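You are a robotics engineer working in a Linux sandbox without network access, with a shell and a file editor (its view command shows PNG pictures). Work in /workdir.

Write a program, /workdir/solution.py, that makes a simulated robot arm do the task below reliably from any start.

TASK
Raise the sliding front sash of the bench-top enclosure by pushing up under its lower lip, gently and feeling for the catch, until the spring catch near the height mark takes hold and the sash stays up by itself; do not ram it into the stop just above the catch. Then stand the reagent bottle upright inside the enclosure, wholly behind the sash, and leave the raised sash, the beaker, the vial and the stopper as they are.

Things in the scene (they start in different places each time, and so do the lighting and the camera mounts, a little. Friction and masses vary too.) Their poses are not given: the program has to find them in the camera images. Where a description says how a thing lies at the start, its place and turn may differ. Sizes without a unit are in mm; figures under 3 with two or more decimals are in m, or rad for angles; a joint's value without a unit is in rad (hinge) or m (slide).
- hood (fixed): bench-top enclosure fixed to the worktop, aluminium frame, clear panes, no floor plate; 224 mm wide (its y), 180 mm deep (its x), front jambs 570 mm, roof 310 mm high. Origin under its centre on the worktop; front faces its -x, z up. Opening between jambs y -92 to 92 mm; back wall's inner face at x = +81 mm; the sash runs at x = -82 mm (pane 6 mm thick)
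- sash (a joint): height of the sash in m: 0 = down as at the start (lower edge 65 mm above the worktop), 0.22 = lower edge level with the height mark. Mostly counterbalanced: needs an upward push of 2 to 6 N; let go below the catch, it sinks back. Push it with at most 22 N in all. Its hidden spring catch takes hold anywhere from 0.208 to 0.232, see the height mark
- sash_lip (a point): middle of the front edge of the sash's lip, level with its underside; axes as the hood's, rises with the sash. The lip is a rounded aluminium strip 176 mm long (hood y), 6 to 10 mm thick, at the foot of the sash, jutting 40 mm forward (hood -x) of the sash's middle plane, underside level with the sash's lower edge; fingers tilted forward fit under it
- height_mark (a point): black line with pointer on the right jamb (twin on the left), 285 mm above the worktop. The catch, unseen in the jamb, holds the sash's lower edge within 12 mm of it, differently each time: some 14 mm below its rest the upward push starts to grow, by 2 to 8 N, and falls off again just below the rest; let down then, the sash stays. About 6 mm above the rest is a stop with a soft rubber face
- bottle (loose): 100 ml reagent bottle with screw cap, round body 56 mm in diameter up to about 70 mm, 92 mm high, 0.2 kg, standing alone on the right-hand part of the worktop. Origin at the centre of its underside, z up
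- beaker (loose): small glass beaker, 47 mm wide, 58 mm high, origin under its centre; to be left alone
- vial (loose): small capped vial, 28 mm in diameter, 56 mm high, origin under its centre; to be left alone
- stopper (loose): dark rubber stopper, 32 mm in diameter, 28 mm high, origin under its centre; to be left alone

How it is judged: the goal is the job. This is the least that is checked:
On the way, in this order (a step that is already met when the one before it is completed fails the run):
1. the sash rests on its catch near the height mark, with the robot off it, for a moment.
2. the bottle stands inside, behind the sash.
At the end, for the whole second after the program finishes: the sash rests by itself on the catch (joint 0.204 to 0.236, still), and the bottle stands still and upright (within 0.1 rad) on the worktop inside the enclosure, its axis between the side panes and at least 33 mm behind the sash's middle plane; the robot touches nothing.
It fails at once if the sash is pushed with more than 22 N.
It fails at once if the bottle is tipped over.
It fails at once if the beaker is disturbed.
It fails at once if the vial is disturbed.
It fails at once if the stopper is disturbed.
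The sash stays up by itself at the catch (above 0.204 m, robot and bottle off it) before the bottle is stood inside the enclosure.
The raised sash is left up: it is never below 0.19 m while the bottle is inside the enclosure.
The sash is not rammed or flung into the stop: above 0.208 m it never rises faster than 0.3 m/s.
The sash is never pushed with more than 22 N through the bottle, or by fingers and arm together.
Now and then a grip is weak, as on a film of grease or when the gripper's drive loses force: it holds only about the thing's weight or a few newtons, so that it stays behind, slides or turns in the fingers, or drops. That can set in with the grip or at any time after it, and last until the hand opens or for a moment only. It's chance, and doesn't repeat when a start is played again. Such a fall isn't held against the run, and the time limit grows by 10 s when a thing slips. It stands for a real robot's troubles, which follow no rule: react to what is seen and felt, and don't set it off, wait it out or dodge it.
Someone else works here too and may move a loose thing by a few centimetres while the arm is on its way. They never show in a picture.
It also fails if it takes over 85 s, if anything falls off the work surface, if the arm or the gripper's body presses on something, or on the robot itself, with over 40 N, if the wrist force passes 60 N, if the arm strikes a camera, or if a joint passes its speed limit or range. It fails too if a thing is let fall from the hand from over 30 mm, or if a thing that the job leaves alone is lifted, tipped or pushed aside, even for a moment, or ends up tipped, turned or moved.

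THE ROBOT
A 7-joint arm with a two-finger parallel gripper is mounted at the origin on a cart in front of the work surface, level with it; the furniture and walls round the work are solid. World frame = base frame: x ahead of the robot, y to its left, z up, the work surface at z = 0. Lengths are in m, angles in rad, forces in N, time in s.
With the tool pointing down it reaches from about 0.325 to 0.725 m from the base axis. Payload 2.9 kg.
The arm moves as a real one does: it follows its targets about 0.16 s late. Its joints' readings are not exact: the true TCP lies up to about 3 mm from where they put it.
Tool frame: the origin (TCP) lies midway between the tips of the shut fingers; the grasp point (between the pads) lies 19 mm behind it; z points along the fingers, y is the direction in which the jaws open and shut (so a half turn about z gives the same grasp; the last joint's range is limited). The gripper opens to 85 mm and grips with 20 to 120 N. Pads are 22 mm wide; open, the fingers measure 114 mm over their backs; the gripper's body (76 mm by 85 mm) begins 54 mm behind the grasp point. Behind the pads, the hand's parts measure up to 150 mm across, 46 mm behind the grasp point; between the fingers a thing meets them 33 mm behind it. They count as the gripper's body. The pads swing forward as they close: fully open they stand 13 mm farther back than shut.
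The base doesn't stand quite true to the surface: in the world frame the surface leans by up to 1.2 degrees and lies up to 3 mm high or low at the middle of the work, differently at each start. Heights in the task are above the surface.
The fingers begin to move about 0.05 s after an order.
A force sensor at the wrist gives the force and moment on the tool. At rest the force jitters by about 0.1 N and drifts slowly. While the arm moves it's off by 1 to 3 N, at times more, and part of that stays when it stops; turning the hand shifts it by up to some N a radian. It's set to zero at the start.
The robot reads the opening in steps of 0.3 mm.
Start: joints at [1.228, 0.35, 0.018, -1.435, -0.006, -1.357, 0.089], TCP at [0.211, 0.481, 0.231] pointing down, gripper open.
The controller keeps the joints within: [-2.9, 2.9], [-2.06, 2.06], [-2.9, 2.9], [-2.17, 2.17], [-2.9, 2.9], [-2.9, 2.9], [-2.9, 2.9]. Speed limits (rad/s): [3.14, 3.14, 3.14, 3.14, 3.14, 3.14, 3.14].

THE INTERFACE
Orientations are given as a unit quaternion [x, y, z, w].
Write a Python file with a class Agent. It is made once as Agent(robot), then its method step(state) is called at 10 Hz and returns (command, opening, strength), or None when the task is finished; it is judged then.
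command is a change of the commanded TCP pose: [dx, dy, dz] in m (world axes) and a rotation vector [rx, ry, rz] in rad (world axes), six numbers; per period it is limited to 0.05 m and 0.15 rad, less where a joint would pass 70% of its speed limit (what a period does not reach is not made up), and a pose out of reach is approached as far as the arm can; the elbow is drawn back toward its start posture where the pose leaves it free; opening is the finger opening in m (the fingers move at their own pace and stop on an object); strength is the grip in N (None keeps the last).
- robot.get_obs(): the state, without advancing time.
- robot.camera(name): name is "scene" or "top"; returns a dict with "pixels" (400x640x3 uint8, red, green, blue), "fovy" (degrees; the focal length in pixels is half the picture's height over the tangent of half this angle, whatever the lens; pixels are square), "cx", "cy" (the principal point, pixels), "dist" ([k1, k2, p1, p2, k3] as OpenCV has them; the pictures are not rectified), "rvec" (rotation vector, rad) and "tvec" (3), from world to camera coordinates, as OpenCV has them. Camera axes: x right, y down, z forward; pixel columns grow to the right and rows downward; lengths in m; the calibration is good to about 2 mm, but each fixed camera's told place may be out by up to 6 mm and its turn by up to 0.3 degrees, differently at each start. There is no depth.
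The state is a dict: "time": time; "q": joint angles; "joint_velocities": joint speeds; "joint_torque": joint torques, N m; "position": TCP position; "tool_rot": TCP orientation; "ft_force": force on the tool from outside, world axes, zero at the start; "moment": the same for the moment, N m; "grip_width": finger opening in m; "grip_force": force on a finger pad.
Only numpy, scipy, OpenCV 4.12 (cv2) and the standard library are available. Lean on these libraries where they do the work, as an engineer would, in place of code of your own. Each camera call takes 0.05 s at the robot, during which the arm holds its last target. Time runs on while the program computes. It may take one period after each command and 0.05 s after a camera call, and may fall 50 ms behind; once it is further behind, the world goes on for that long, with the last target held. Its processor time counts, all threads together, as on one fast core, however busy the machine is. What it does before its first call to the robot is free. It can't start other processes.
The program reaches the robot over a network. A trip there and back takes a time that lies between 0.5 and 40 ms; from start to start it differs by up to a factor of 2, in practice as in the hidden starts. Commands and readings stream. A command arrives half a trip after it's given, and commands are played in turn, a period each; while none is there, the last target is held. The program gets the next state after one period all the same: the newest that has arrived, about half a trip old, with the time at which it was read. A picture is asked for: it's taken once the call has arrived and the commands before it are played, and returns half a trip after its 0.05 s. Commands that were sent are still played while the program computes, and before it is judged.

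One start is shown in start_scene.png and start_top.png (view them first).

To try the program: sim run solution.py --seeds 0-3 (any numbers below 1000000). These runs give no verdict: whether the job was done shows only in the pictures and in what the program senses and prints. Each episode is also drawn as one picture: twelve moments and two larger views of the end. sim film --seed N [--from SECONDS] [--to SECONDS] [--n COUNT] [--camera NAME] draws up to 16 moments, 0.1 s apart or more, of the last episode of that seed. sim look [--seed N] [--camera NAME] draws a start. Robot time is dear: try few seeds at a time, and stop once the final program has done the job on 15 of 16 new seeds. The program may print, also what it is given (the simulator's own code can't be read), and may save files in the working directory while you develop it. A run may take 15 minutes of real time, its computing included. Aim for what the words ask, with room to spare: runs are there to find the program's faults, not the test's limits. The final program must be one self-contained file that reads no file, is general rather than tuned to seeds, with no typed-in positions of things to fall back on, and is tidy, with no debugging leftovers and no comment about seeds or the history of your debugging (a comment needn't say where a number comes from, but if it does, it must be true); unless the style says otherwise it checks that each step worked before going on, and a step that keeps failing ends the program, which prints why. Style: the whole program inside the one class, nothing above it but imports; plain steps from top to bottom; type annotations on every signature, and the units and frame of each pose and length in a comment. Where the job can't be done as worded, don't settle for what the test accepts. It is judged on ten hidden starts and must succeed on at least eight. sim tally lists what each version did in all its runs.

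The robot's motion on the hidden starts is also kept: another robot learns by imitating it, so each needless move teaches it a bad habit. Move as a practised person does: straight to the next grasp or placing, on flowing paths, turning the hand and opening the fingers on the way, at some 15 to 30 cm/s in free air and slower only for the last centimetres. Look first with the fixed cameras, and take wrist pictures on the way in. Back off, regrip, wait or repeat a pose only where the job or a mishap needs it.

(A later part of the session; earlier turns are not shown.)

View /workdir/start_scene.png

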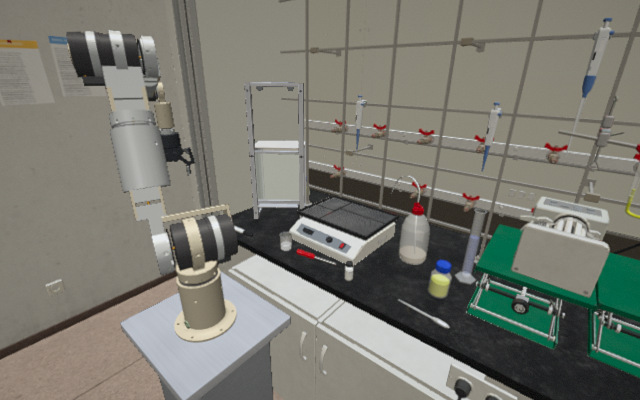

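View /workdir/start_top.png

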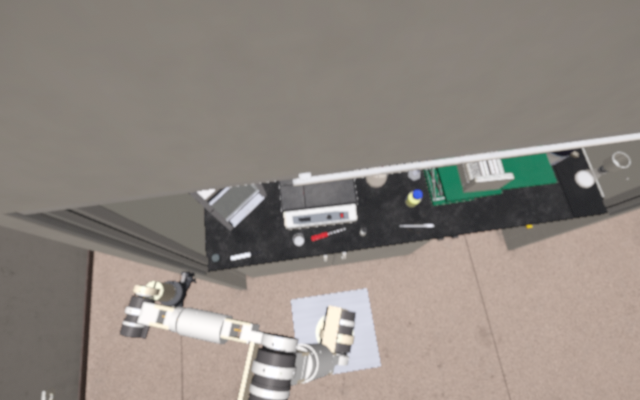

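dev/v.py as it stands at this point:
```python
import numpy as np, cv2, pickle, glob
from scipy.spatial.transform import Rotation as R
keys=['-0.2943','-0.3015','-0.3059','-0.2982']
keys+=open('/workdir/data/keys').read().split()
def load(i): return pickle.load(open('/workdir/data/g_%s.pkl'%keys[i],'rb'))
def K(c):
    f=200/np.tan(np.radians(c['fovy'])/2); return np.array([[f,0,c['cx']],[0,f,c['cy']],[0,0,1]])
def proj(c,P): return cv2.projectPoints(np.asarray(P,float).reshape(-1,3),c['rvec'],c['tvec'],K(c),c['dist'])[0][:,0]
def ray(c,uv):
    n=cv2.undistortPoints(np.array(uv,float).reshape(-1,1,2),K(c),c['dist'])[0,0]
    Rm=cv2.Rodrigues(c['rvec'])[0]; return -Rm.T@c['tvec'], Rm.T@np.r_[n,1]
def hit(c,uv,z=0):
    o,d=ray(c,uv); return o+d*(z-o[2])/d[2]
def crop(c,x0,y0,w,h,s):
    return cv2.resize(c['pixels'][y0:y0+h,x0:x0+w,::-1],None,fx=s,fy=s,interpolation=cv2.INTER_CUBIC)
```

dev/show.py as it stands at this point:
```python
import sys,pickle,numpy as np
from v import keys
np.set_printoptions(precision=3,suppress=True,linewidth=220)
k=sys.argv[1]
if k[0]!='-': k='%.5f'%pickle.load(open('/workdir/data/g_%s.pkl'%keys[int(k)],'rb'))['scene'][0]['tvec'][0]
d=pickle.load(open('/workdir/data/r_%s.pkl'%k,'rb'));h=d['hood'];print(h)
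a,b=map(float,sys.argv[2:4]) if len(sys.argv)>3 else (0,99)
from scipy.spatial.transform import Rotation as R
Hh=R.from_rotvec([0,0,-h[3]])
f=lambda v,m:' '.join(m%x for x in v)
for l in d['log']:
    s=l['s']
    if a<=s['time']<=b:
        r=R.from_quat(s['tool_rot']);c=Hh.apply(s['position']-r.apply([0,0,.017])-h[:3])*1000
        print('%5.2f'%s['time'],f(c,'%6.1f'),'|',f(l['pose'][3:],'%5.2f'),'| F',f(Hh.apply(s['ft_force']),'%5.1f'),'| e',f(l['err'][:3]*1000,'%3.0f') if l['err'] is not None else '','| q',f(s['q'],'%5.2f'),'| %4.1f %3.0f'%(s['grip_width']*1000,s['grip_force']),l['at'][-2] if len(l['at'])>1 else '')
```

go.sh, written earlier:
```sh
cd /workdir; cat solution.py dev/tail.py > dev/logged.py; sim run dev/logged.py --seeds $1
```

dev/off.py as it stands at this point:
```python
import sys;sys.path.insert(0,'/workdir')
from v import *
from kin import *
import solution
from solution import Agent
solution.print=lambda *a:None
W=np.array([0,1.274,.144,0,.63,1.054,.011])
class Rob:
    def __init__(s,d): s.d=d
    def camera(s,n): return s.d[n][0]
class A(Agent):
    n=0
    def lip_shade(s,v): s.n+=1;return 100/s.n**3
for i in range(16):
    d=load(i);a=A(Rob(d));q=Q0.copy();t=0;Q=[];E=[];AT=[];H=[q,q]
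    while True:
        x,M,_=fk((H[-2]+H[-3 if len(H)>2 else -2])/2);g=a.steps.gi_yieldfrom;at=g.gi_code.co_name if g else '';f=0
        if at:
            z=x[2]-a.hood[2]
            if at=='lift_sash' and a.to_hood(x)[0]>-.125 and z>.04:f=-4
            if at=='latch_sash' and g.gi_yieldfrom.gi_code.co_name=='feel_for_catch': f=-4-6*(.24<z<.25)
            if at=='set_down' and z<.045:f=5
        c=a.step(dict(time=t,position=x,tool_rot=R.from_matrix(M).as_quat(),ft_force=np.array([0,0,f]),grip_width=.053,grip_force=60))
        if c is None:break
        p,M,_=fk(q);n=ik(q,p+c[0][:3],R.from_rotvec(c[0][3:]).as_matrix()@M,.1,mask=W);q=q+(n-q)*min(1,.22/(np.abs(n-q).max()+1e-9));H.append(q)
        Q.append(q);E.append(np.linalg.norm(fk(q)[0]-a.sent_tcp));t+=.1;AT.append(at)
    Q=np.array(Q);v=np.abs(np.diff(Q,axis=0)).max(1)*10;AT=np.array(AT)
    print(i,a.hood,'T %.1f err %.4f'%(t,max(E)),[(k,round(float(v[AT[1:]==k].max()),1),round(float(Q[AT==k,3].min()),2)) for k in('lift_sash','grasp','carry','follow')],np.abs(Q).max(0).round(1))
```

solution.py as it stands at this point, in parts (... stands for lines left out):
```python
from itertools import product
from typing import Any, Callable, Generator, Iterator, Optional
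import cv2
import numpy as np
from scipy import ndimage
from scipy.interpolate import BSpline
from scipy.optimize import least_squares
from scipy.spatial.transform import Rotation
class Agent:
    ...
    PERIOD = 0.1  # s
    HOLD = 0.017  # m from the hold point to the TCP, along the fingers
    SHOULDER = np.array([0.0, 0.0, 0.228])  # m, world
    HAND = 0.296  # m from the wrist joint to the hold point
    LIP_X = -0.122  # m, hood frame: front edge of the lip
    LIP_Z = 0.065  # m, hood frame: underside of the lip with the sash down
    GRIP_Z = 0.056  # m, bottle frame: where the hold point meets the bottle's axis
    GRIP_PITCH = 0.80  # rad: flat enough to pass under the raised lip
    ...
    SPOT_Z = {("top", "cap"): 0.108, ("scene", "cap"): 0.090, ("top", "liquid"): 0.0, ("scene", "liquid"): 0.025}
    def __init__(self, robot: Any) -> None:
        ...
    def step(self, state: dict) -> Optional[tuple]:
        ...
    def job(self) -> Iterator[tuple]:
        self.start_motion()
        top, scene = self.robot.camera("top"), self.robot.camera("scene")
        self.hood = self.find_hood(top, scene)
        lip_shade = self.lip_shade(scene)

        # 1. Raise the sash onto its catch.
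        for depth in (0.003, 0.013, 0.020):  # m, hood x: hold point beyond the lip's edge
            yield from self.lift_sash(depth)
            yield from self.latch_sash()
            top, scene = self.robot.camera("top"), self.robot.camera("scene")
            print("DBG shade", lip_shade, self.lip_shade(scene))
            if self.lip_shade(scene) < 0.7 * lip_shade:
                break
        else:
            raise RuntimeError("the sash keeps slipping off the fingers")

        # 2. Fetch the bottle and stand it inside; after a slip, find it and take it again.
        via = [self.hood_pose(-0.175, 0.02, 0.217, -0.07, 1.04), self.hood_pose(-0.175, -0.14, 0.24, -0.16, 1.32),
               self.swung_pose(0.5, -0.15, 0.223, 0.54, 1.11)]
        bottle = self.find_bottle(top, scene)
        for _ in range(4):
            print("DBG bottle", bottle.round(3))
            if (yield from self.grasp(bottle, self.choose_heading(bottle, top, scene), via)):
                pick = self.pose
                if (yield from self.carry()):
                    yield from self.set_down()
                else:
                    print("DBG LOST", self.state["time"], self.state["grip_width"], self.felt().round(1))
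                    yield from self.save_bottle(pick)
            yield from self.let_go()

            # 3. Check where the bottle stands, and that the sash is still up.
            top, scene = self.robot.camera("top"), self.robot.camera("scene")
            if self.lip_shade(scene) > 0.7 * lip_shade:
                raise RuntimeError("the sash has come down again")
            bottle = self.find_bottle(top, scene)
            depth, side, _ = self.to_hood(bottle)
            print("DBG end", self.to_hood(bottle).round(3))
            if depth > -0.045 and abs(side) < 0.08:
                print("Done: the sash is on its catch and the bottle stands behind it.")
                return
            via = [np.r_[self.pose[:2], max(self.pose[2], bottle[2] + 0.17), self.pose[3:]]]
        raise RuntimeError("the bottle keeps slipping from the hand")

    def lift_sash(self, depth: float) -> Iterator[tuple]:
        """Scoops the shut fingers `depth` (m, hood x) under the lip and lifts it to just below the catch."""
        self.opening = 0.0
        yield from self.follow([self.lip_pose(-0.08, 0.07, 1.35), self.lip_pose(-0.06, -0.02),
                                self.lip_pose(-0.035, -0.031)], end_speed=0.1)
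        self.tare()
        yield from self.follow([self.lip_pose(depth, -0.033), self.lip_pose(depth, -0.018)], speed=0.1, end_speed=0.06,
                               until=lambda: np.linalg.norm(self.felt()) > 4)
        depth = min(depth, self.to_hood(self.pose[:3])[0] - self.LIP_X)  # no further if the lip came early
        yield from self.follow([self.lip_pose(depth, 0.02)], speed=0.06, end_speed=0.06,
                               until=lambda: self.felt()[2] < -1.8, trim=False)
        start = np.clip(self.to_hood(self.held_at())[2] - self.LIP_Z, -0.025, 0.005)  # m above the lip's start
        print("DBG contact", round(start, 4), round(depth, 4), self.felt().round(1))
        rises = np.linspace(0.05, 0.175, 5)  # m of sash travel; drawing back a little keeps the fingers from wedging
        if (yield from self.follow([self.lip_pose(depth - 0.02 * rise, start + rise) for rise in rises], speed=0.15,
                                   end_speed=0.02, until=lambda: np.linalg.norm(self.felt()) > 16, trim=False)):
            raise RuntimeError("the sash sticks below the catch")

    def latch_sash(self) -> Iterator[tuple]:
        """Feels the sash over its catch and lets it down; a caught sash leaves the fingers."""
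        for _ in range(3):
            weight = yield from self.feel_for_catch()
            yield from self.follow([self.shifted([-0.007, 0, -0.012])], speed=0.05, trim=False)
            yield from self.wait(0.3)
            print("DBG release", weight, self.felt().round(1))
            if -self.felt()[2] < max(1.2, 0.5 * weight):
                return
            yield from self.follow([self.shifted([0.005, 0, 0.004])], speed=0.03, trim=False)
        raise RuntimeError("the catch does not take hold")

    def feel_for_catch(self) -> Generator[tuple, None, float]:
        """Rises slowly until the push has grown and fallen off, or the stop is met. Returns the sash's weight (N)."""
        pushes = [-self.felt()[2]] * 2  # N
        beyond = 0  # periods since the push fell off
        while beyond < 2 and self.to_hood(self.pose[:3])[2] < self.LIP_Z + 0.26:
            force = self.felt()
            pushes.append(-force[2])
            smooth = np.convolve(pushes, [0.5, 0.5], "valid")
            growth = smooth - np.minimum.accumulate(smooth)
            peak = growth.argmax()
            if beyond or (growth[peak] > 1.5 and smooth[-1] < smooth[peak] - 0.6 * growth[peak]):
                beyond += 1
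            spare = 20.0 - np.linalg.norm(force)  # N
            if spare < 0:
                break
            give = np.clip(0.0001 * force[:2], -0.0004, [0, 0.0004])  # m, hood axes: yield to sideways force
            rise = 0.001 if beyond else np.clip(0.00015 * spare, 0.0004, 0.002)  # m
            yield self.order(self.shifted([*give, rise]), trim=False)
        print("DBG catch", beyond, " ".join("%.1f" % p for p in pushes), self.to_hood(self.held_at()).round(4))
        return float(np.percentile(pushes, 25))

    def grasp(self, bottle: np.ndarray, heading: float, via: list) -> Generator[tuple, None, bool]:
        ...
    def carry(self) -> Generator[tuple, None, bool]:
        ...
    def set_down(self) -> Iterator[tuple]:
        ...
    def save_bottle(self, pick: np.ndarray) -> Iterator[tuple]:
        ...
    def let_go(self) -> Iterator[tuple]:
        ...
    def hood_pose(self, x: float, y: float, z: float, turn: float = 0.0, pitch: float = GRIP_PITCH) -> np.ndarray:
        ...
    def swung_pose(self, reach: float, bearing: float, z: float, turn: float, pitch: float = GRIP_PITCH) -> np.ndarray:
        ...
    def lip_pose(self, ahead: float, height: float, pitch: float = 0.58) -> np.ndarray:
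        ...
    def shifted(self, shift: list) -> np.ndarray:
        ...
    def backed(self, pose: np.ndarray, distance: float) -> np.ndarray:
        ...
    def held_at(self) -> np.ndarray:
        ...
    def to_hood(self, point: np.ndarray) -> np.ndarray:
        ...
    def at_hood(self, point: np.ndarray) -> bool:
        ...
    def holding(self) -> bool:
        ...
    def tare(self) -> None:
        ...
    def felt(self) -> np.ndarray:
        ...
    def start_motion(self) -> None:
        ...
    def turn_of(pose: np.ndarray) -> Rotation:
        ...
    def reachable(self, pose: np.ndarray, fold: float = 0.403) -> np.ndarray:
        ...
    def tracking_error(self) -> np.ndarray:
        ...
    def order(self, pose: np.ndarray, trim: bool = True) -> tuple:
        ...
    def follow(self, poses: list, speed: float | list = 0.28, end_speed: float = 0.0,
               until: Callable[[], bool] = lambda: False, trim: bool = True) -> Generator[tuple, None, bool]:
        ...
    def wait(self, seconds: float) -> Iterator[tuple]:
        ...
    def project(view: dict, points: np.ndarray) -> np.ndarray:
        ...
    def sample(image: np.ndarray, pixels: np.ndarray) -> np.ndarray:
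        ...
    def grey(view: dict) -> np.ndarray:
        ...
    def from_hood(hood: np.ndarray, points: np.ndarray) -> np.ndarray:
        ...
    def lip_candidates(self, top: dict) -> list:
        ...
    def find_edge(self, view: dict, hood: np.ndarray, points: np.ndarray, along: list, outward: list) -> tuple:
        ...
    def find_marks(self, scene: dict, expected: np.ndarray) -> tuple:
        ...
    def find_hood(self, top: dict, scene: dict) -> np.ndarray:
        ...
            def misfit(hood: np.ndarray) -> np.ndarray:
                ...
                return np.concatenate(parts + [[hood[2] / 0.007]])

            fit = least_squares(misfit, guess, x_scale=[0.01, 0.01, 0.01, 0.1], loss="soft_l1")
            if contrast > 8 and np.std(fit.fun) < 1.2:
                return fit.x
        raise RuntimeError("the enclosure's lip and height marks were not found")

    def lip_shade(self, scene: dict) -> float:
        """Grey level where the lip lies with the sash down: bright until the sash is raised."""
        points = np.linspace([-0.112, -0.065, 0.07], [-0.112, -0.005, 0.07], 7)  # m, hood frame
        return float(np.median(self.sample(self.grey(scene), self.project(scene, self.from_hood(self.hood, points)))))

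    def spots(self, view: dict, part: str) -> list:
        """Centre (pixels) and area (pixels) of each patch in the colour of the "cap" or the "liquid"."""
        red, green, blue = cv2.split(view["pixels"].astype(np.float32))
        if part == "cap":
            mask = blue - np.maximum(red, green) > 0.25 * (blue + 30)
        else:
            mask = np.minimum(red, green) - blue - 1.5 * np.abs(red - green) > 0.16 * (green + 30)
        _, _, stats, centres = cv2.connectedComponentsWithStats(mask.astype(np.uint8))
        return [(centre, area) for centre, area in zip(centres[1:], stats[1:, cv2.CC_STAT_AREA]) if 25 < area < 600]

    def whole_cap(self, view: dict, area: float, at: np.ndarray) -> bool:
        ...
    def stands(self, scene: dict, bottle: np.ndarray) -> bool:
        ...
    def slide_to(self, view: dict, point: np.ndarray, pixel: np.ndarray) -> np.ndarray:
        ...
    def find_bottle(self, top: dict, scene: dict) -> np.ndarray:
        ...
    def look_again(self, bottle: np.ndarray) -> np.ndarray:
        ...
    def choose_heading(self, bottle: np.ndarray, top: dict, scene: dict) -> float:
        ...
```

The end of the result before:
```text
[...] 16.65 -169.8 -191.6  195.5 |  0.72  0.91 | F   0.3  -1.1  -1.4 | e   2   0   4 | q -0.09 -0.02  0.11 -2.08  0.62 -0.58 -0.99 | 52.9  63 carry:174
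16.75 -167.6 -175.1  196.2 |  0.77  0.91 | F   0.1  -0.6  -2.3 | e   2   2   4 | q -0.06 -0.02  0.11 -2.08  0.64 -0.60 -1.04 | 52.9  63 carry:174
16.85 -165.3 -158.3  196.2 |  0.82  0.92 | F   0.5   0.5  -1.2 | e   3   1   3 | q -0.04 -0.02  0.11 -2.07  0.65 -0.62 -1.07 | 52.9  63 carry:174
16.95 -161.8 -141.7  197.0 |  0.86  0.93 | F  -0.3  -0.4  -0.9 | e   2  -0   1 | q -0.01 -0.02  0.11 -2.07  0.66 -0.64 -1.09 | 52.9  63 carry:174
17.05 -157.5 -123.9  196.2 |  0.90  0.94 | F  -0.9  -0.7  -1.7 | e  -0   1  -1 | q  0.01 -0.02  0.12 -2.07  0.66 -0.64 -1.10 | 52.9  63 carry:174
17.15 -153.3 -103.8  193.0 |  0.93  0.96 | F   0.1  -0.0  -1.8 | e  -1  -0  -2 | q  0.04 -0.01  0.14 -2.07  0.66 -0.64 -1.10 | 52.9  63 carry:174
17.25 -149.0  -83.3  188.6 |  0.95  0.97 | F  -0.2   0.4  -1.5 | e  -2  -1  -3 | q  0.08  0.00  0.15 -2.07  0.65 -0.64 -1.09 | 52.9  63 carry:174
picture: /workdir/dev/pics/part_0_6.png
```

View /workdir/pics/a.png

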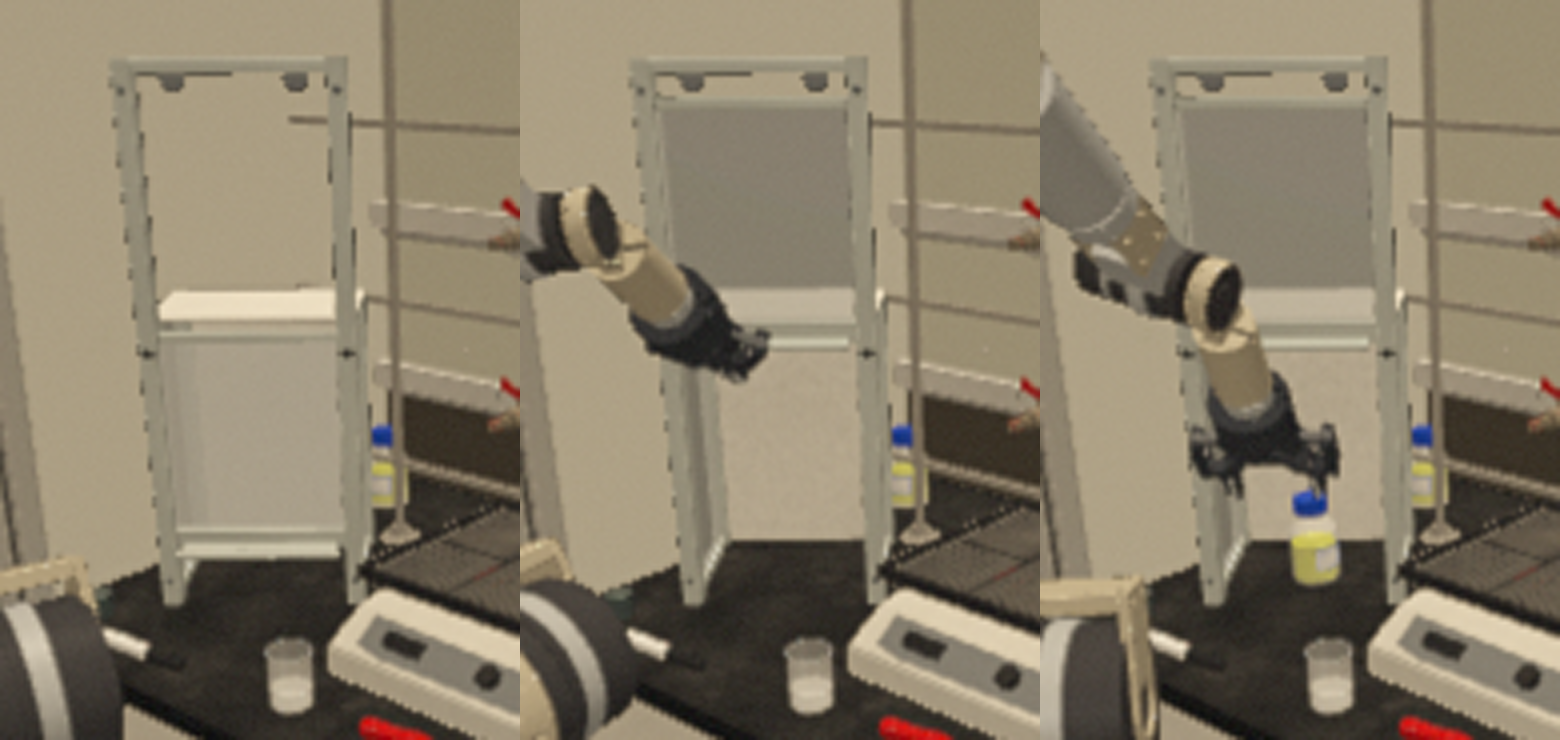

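```bash
cd /workdir; rm -rf dev/pics; sim film --seed 6 --from 7.6 --to 10.4 --n 12 --camera scene; cd dev; python3 -c "
from v import *
import os
T=[]
for f in sorted(glob.glob('../data/p_*.pkl'),key=os.path.getmtime)[-11:]:
    P=[p for p in pickle.load(open(f,'rb')) if p[0]=='scene']
    T.append(np.vstack([crop(p[2],215,70,100,180,2) for p in (P[0],P[1],P[-1])]))
cv2.imwrite('../pics/a.png',np.hstack(T[:9]))"
```

View /workdir/pics/part_0_6.png

View /workdir/pics/a.png

```text
picture: /workdir/pics/part_1_6.png
```

```text
The path /workdir/pics/part_0_6.png does not exist. Please provide a valid path.
```

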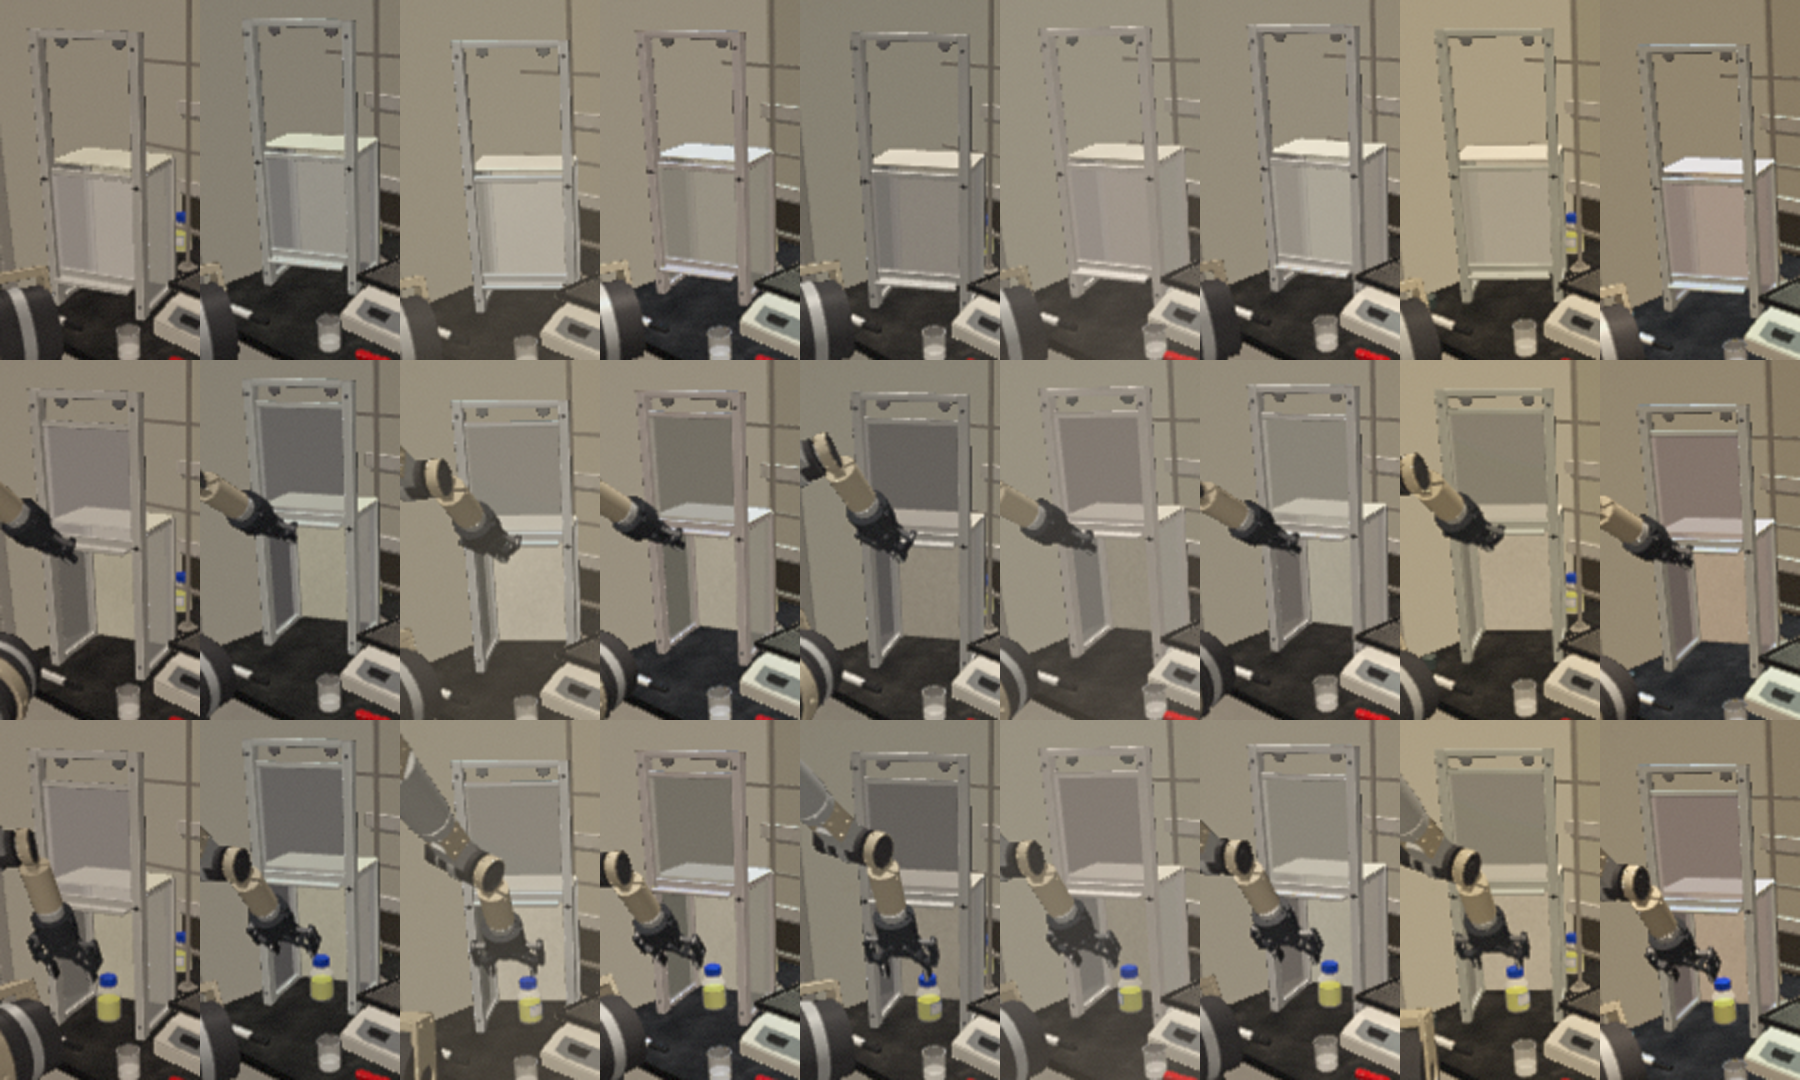

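View /workdir/pics/part_1_6.png

```bash
cd /workdir/dev; cat > p6.py <<'E'
import sys;sys.path.insert(0,'/workdir')
from v import *
from solution import Agent
import os
np.set_printoptions(linewidth=250)
a=Agent(None)
for f in sorted(glob.glob('../data/p_*.pkl'),key=os.path.getmtime)[-11:]:
    P=[p[2] for p in pickle.load(open(f,'rb')) if p[0]=='scene'];d=pickle.load(open(f.replace('p_','r_'),'rb'));h=d['hood']
    Y,Z=np.meshgrid(np.linspace(-.06,.06,9),np.arange(.46,.56,.003));u=a.project(P[0],a.from_hood(h,np.c_[np.full(Y.size,-.085),Y.ravel(),Z.ravel()])).reshape(*Y.shape,2)
    for p in (P[1],P[-1]):
        D=np.abs(p['pixels'].astype(np.float32)-P[0]['pixels']).max(2)
        print(f[10:-4],np.median(a.sample(D,u),1).astype(int))
E
python3 p6.py
```

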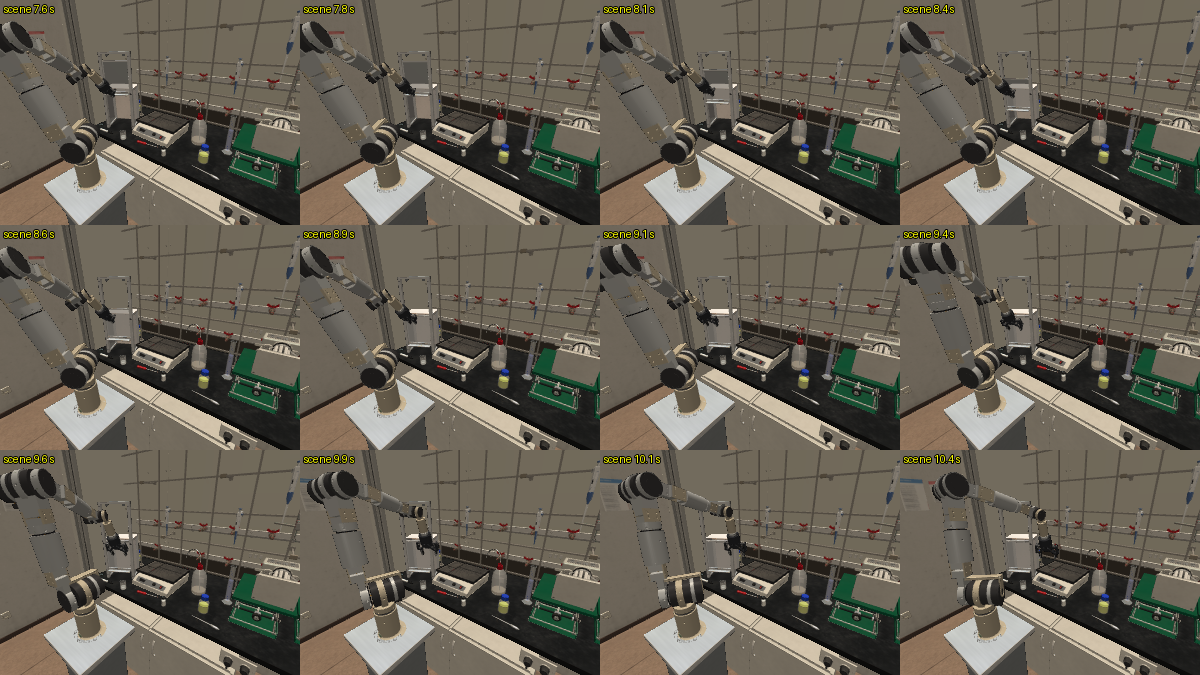

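```text
-0.28606 [14 13 13 13 13 13 13 13 13 13 13 13 14 14 10 10  8  7  3  2  2  2  2  2  2  2  2  1  1  2  2  2  2  2]
-0.28606 [13 12 12 12 12 12 12 12 13 13 12 13 13 13 11 11  9  8  4  2  3  3  3  3  2  2  2  2  2  3  2  3  3  2]
-0.30851 [31 31 31 32 31 32 32 32 31 31 32 32 32 31 31 32 32 33 30 21 13 17 17  9  3  1  1  2  2  2  2  2  2  2]
-0.30851 [31 31 31 32 32 31 32 32 31 31 31 31 31 32 31 31 31 33 30 21 12 17 17 10  4  2  2  2  2  3  2  3  2  2]
-0.29879 [12 12 12 12 12 13 12 12 11 12 12 12 12 12 11 12 13 12 12 12 16 19 22 21  5  2  3  3  3  3  3  3  2  2]
-0.29879 [11 11 11 11 12 11 11 12 12 11 11 12 11 11 10 12 12 12 12 12 16 20 23 19  5  3  4  4  3  3  4  3  3  3]
-0.30523 [33 33 33 33 33 33 33 34 33 34 34 34 33 33 34 33 33 33 34 34 26 13  8 14  6  4  3  2  2  3  3  3  2  2]
-0.30523 [33 33 33 33 33 33 33 33 33 33 33 33 32 33 33 34 34 34 34 33 26 13  8 14  7  4  3  3  2  3  3  3  3  2]
-0.29824 [34 34 34 34 34 34 34 34 34 35 35 34 34 34 34 34 30 16  9 13 16  5  4  2  3  3  3  3  2  3  3  3  3  3]
-0.29824 [35 35 35 34 34 35 35 34 35 35 36 35 35 35 35 35 30 18  9 12 14  4  3  2  2  2  2  2  2  2  2  2  2  2]
-0.29427 [24 24 24 24 24 24 24 24 24 24 24 25 23 24 24 24 24 24 21  9  5  7  8  4  2  1  1  1  1  1  1  1  1  1]
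-0.29427 [23 23 23 23 24 23 23 23 23 23 23 23 22 23 23 23 23 23 21  9  5  8  8  4  3  2  2  2  2  2  2  2  2  2]
-0.30594 [11 11 11 11 11 11 11 11 11 11 11 11 11 11 13 17 11 11  9  8  3  2  1  1  1  2  1  1  2  2  2  2  2  2]
-0.30594 [10 10 10 10 10 10 10  9 10 10  9 10 10 10 13 17 12 12 10  7  2  2  3  2  3  3  2  3  3  3  3  4  3  3]
-0.30147 [36 36 36 35 35 35 35 35 35 35 35 35 35 35 34 35 35 35 35 34 33 25 18 11  5  2  2  2  2  2  2  2  2  2]
-0.30147 [35 35 35 35 35 34 34 34 34 34 33 34 34 34 34 34 34 34 34 34 32 24 18 12  6  4  3  3  3  3  3  2  3  3]
-0.29039 [17 17 17 17 17 17 17 17 17 17 16 17 17 17 17 20 25 12 12 25 28  5  2  2  2  2  2  2  2  2  2  2  2  2]
-0.29039 [16 16 17 16 16 16 16 16 17 17 16 16 17 17 17 20 25 12 13 24 28  6  3  2  2  2  2  3  3  3  3  3  3  3]
-0.30362 [33 32 33 32 32 32 31 32 32 32 32 32 32 32 32 32 33 33 32 24 14 16 29 36  7  1  1  2  2  3  2  2  2  2]
-0.30362 [33 32 32 32 32 32 32 32 32 31 32 33 32 32 32 32 32 32 31 23 14 17 28 35  8  2  2  2  2  2  2  2  3  3]
-0.30388 [25 24 25 26 26 26 25 25 26 26 25 26 28 25  8 17 40 37  5  2  2  1  1  1  2  2  2  2  1  2  2  1  2  2]
-0.30388 [25 24 26 25 25 25 25 25 25 25 25 26 28 25  8 17 40 37  6  2  2  2  1  1  2  2  2  2  2  2  2  2  2  2]
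```

```bash
cd /workdir; python3 - <<'E'
s=open('solution.py').read()
s=s.replace('''        top, scene = self.robot.camera("top"), self.robot.camera("scene")
        self.hood = self.find_hood(top, scene)
        lip_shade = self.lip_shade(scene)
''','''        top, first_scene = self.robot.camera("top"), self.robot.camera("scene")
        self.hood = self.find_hood(top, first_scene)
''')
s=s.replace('''(0.003, 0.013, 0.020):  # m, hood x: hold point beyond the lip's edge''','''(0.0, 0.006, 0.012):  # m, hood x: deeper after each slip''')
s=s.replace('''            print("DBG shade", lip_shade, self.lip_shade(scene))
            if self.lip_shade(scene) < 0.7 * lip_shade:''','''            if self.sash_is_up(first_scene, scene):''')
s=s.replace("if self.lip_shade(scene) > 0.7 * lip_shade:","if not self.sash_is_up(first_scene, scene):")
a=s.index("    def lip_shade(");b=s.index("    def spots(")
s=s[:a]+'''    def sash_is_up(self, before: dict, now: dict) -> bool:
        """Whether the sash's top now covers what was bare background high between the jambs."""
        y, z = np.meshgrid(np.linspace(-0.06, 0.06, 9), np.arange(0.48, 0.54, 0.003))  # m, hood frame
        points = self.from_hood(self.hood, np.c_[np.full(y.size, -0.085), y.ravel(), z.ravel()])
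        change = cv2.absdiff(now["pixels"], before["pixels"]).max(axis=2).astype(np.float32)
        return np.median(self.sample(change, self.project(now, points)).reshape(y.shape), axis=1).max() > 7

'''+s[b:]
a=s.index("    def lift_sash(");b=s.index("    def latch_sash(")
s=s[:a]+'''    def lift_sash(self, deeper: float) -> Iterator[tuple]:
        """Scoops the shut fingers under the lip, `deeper` (m, hood x) than usual, and lifts it to below the catch."""
        self.opening = 0.0
        yield from self.follow([self.lip_pose(-0.08, 0.07, 1.35), self.lip_pose(-0.065, -0.025),
                                self.lip_pose(-0.025, -0.036), self.lip_pose(deeper - 0.008, -0.034)], end_speed=0.04)
        # Slanting up and in until the lip is felt hooks it about equally deep wherever it really is.
        self.tare()
        slant = [self.lip_pose(deeper + 0.014, -0.015), self.lip_pose(deeper + 0.014, -0.012),
                 self.lip_pose(deeper + 0.014, 0.015)]
        yield from self.follow(slant, speed=0.04, end_speed=0.04, trim=False,
                               until=lambda: np.hypot(self.felt()[0], self.felt()[2]) > 2.0)
        depth, _, start = self.to_hood(self.held_at()) - [self.LIP_X, 0, self.LIP_Z]  # m from the lip's edge
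        depth = min(depth + 0.003, self.to_hood(self.pose[:3])[0] - self.LIP_X)
        print("DBG contact", round(start, 4), round(depth, 4), self.felt().round(1), self.pose[4].round(2))
        rises = np.linspace(0.012, 0.178, 8)  # m of sash travel
        if (yield from self.follow([self.lip_pose(depth, min(start, 0.0) + rise) for rise in rises], speed=0.15,
                                   end_speed=0.02, until=lambda: np.linalg.norm(self.felt()) > 18, trim=False)):
            raise RuntimeError("the sash sticks below the catch")

'''+s[b:]
s=s.replace("give = np.clip(0.0001 * force[:2], -0.0004, [0, 0.0004])","give = np.clip(0.0001 * (force[:2] + [2.0, 0]), -0.0003, [0, 0.0003])")
open('solution.py','w').write(s)
E
cd dev; sed -i "s/def lip_shade.*/def sash_is_up(s,*a): return True/; s/'follow')\]/'let_go')]/; s/        if c is None:break/        if c is None or (at=='grasp' and 'let_go' in AT):break/" off.py; python3 off.py | cut -c1-170; sh go.sh 6 | grep -v -e drawn -e printed; python3 show.py 6 2.6 8.5 | cut -c1-75
```

```text
0 [0.598 0.326 0.009 0.349] T 20.8 err 0.0012 [('lift_sash', 1.2, -2.1), ('grasp', 1.3, -1.94), ('carry', 1.4, -2.08), ('let_go', 0.7, -1.96)] [1.9 1.  1.3 2.1 1.3 1.3 2.
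1 [0.592 0.374 0.002 0.665] T 20.9 err 0.0011 [('lift_sash', 1.2, -2.1), ('grasp', 1.3, -1.98), ('carry', 1.2, -2.03), ('let_go', 0.8, -2.01)] [1.6 0.6 1.  2.1 1.3 1.3 2.
2 [0.611 0.325 0.004 0.368] T 20.7 err 0.0012 [('lift_sash', 1.3, -2.09), ('grasp', 1.3, -1.93), ('carry', 1.3, -2.06), ('let_go', 0.8, -1.95)] [1.8 1.  1.2 2.1 1.3 1.3 2
3 [0.56  0.326 0.    0.575] T 20.8 err 0.0011 [('lift_sash', 0.8, -2.1), ('grasp', 1.2, -2.01), ('carry', 1.1, -2.06), ('let_go', 1.2, -2.01)] [1.9 0.6 1.2 2.1 1.3 1.3 1.
4 [0.603 0.345 0.004 0.37 ] T 21.0 err 0.0012 [('lift_sash', 1.3, -2.09), ('grasp', 1.2, -1.92), ('carry', 1.2, -2.07), ('let_go', 0.7, -1.95)] [1.8 1.1 1.2 2.1 1.3 1.3 2
5 [0.614 0.357 0.005 0.435] T 21.1 err 0.0012 [('lift_sash', 1.4, -2.08), ('grasp', 1.3, -1.92), ('carry', 1.3, -2.07), ('let_go', 0.8, -1.96)] [1.8 1.  1.2 2.1 1.3 1.3 2
6 [0.538 0.321 0.014 0.495] T 21.2 err 0.0011 [('lift_sash', 0.7, -2.11), ('grasp', 1.5, -2.02), ('carry', 1.0, -2.1), ('let_go', 0.8, -2.04)] [2.1 0.6 1.3 2.1 1.3 1.3 2.
7 [0.598 0.364 0.01  0.421] T 21.2 err 0.0012 [('lift_sash', 1.3, -2.09), ('grasp', 1.1, -1.91), ('carry', 1.1, -2.07), ('let_go', 0.8, -1.95)] [1.8 1.  1.2 2.1 1.3 1.3 2
8 [0.581 0.368 0.002 0.634] T 21.0 err 0.0012 [('lift_sash', 1.1, -2.1), ('grasp', 1.2, -1.99), ('carry', 1.1, -2.06), ('let_go', 1.0, -1.99)] [1.7 0.6 1.1 2.1 1.3 1.3 2.
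9 [0.624 0.333 0.001 0.624] T 20.9 err 0.0012 [('lift_sash', 1.2, -2.1), ('grasp', 1.3, -1.98), ('carry', 1.4, -2.05), ('let_go', 0.6, -2.04)] [1.5 0.6 0.9 2.1 1.2 1.3 2.
10 [0.586 0.33  0.011 0.398] T 20.8 err 0.0012 [('lift_sash', 1.1, -2.1), ('grasp', 1.3, -1.98), ('carry', 1.3, -2.08), ('let_go', 0.8, -1.96)] [1.9 0.8 1.3 2.1 1.3 1.3 2
11 [ 0.521  0.337 -0.006  0.368] T 21.2 err 0.0011 [('lift_sash', 0.7, -2.12), ('grasp', 1.4, -2.04), ('carry', 1.6, -2.17), ('let_go', 0.8, -2.02)] [2.1 0.7 1.3 2.2 1.3 
12 [ 0.574  0.374 -0.002  0.415] T 20.8 err 0.0012 [('lift_sash', 1.3, -2.09), ('grasp', 1.4, -1.94), ('carry', 1.5, -2.09), ('let_go', 0.7, -1.95)] [1.9 1.  1.2 2.1 1.3 
13 [0.628 0.368 0.002 0.436] T 21.2 err 0.0012 [('lift_sash', 1.5, -2.07), ('grasp', 1.1, -1.86), ('carry', 1.1, -2.07), ('let_go', 0.7, -1.96)] [1.7 1.1 1.1 2.1 1.2 1.3 
14 [0.611 0.34  0.005 0.661] T 20.8 err 0.0012 [('lift_sash', 1.2, -2.1), ('grasp', 1.4, -1.99), ('carry', 1.4, -2.05), ('let_go', 0.6, -2.05)] [1.5 0.6 0.9 2.1 1.  1.4 2
15 [0.607 0.365 0.    0.365] T 20.9 err 0.0013 [('lift_sash', 1.4, -2.08), ('grasp', 1.5, -1.94), ('carry', 1.5, -2.12), ('let_go', 0.7, -1.95)] [1.8 1.2 1.2 2.1 1.1 1.3 
seed 6: ran (23.87 s)
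  peaks (forces smoothed over 0.04 s; joint_speed as a share of its limit): {'wrist_N': 13.76, 'joint_speed': 0.47}
    DBG contact -0.0246 0.0083 [-2.   0.3 -3.5] 1.03
    DBG catch 2 4.8 4.8 4.8 5.1 4.7 4.7 4.6 4.1 4.4 4.6 4.5 4.7 4.9 4.4 4.1 4.7 4.9 5.0 5.0 4.8 4.5 5.0 4.6 4.6 4.8 5.7 8.5 11.2 12.0 12.1 10.2 10.2 3.8 3.2 [-0.1162  0.0162  0.2722]
    DBG release 4.5562686404006785 [-0.1  1.4 -0.2]
    DBG bottle [ 0.459 -0.384  0.009]
    DBG heading [0.03  0.004 0.086 0.   ]
    DBG again top [ 0.0011 -0.0017  0.    ] 85 True
    DBG grip 0.052866 61.31932108706678
    DBG down [-0.0218 -0.0043  0.0535]
    DBG end [-0.023 -0.002  0.   ]
    Done: the sash is on its catch and the bottle stands behind it.
    KEY -0.28864
1 run
[0.538 0.321 0.014 0.495]
 2.61 -160.7   16.5   35.5 |  0.28  1.13 | F  -0.1   0.0   0.6 | e  -2   3 
 2.71 -150.5   16.7   32.1 |  0.28  1.11 | F   0.0   0.2  -0.5 | e  -2   3 
 2.81 -142.5   16.6   30.0 |  0.28  1.10 | F  -0.6  -0.7   0.1 | e  -1   3 
 2.91 -137.2   16.4   29.1 |  0.28  1.09 | F  -0.3   0.3  -0.0 | e   0   4 
 3.01 -132.6   16.7   29.9 |  0.28  1.08 | F  -0.2   0.2   0.0 | e   1   4 
 3.11 -128.6   17.1   31.5 |  0.28  1.07 | F  -0.1   0.0   0.3 | e  -1   3 
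 3.21 -125.4   17.5   33.4 |  0.28  1.06 | F   0.3  -0.0   0.7 | e  -1   2 
 3.31 -122.8   17.8   35.2 |  0.28  1.05 | F  -0.1  -0.2  -0.0 | e  -1   2 
 3.41 -120.3   17.9   37.1 |  0.28  1.04 | F  -0.1   0.3   0.3 | e  -1   2 
 3.51 -117.8   18.0   39.2 |  0.28  1.03 | F   0.2  -0.2  -0.1 | e  -1   2 
 3.61 -116.7   17.8   40.4 |  0.28  1.03 | F  -2.1   0.3  -3.4 | e  -0   2 
 3.71 -116.4   17.8   41.9 |  0.28  1.02 | F  -5.3   1.1  -4.4 | e   2   4 
 3.81 -116.1   17.7   45.1 |  0.28  1.01 | F  -5.6   0.9  -5.9 | e   3   5 
 3.91 -116.0   17.6   53.9 |  0.28  0.99 | F  -3.7   1.3  -6.6 | e   2   4 
 4.01 -115.7   17.6   66.7 |  0.28  0.97 | F  -3.1   0.4  -6.2 | e   1   3 
 4.11 -115.7   17.5   80.6 |  0.28  0.95 | F  -3.6  -0.4  -6.2 | e   0   3 
 4.21 -115.7   17.3   94.8 |  0.28  0.93 | F  -2.8  -0.5  -5.8 | e   0   4 
 4.31 -115.7   17.2  109.1 |  0.28  0.91 | F  -2.8  -0.2  -5.3 | e   0   4 
 4.41 -115.7   17.1  123.4 |  0.28  0.88 | F  -2.6  -0.5  -6.3 | e   0   4 
 4.51 -115.7   17.1  137.6 |  0.28  0.86 | F  -3.1  -1.5  -5.8 | e   0   4 
 4.61 -115.6   17.0  151.6 |  0.28  0.83 | F  -3.1  -0.9  -5.3 | e   0   4 
 4.71 -115.6   17.0  165.6 |  0.28  0.81 | F  -2.5  -1.0  -5.7 | e   0   4 
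 4.81 -115.5   16.9  179.5 |  0.28  0.79 | F  -1.6  -1.2  -6.2 | e   0   4 
 4.91 -115.4   17.0  192.9 |  0.28  0.78 | F  -1.3  -1.3  -6.2 | e   0   4 
 5.01 -115.2   17.0  203.4 |  0.28  0.78 | F  -1.6  -1.4  -4.7 | e  -0   3 
 5.11 -115.1   17.0  210.2 |  0.28  0.78 | F  -1.8  -1.8  -5.1 | e  -0   3 
 5.21 -114.9   16.9  214.3 |  0.28  0.78 | F  -3.2  -1.1  -4.6 | e  -0   3 
 5.31 -114.8   16.9  217.0 |  0.28  0.78 | F  -3.7  -0.9  -4.7 | e  -0   3 
 5.41 -114.8   16.9  219.2 |  0.28  0.78 | F  -3.9  -0.8  -4.5 | e  -0   3 
 5.51 -114.8   16.9  221.3 |  0.28  0.78 | F  -3.9  -1.0  -4.1 | e  -0   3 
 5.61 -114.8   16.8  223.7 |  0.28  0.78 | F  -3.6  -1.1  -4.3 | e  -1   3 
 5.71 -114.8   16.8  226.0 |  0.28  0.78 | F  -2.9  -0.9  -4.6 | e  -1   3 
 5.81 -114.8   16.8  228.3 |  0.28  0.78 | F  -2.8  -0.7  -4.4 | e  -1   2 
 5.91 -114.8   16.8  230.4 |  0.28  0.78 | F  -1.8  -0.8  -4.6 | e  -1   2 
 6.01 -114.9   16.8  232.5 |  0.28  0.78 | F  -1.3  -0.6  -4.8 | e  -1   2 
 6.11 -115.0   16.8  234.4 |  0.28  0.78 | F  -1.7  -0.4  -4.3 | e  -1   2 
 6.21 -115.1   16.9  236.3 |  0.28  0.78 | F  -1.5  -0.5  -4.1 | e  -1   2 
 6.31 -115.2   16.8  238.3 |  0.28  0.78 | F  -1.0  -0.6  -4.6 | e  -0   2 
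 6.41 -115.2   16.9  240.2 |  0.28  0.78 | F  -1.1  -0.3  -4.8 | e  -0   2 
 6.51 -115.2   16.8  242.2 |  0.28  0.78 | F  -1.1  -0.4  -4.9 | e  -0   2 
 6.61 -115.2   16.8  244.2 |  0.28  0.78 | F  -1.2  -0.7  -4.9 | e  -0   2 
 6.71 -115.3   16.8  246.2 |  0.28  0.78 | F  -1.1  -0.4  -4.8 | e  -0   2 
 6.81 -115.3   16.8  248.2 |  0.28  0.78 | F  -0.7  -0.4  -4.4 | e  -0   2 
 6.91 -115.3   16.8  250.2 |  0.28  0.78 | F  -1.3  -0.4  -4.9 | e  -0   2 
 7.01 -115.3   16.8  252.2 |  0.28  0.78 | F  -1.2   0.0  -4.6 | e  -0   2 
 7.11 -115.3   16.8  254.2 |  0.28  0.78 | F  -1.4   0.1  -4.5 | e  -0   2 
 7.21 -115.3   16.7  256.2 |  0.28  0.78 | F  -1.2  -0.4  -4.7 | e  -0   2 
 7.31 -115.7   16.6  257.7 |  0.28  0.78 | F  -1.8  -0.1  -5.7 | e   0   2 
 7.41 -116.3   16.4  258.8 |  0.28  0.78 | F  -2.1  -0.5  -8.5 | e   1   3 
 7.51 -116.8   16.2  260.1 |  0.28  0.78 | F  -2.6  -0.5 -11.2 | e   1   3 
 7.61 -116.8   16.2  262.0 |  0.28  0.78 | F  -3.5  -0.7 -11.9 | e   1   3 
 7.71 -116.7   16.2  263.6 |  0.28  0.78 | F  -4.2  -0.3 -12.1 | e   1   3 
 7.81 -116.6   16.2  265.2 |  0.28  0.78 | F  -7.2  -0.4 -10.2 | e   1   3 
 7.91 -116.5   16.2  266.8 |  0.28  0.78 | F  -6.8  -0.7 -10.2 | e   1   3 
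 8.01 -116.2   16.2  269.1 |  0.28  0.78 | F -12.2  -1.4  -3.8 | e   0   2 
 8.11 -116.2   16.2  270.7 |  0.28  0.78 | F -11.7  -1.2  -3.1 | e  -0   2 
 8.21 -116.2   16.2  272.2 |  0.28  0.78 | F -11.2  -1.3  -2.7 | e  -0   2 
 8.31 -116.2   16.3  273.3 |  0.28  0.78 | F  -8.2  -1.5  -4.7 | e  -1   2 
 8.41 -116.2   16.3  274.0 |  0.28  0.78 | F  -6.7  -1.1  -3.6 | e  -1   1
```

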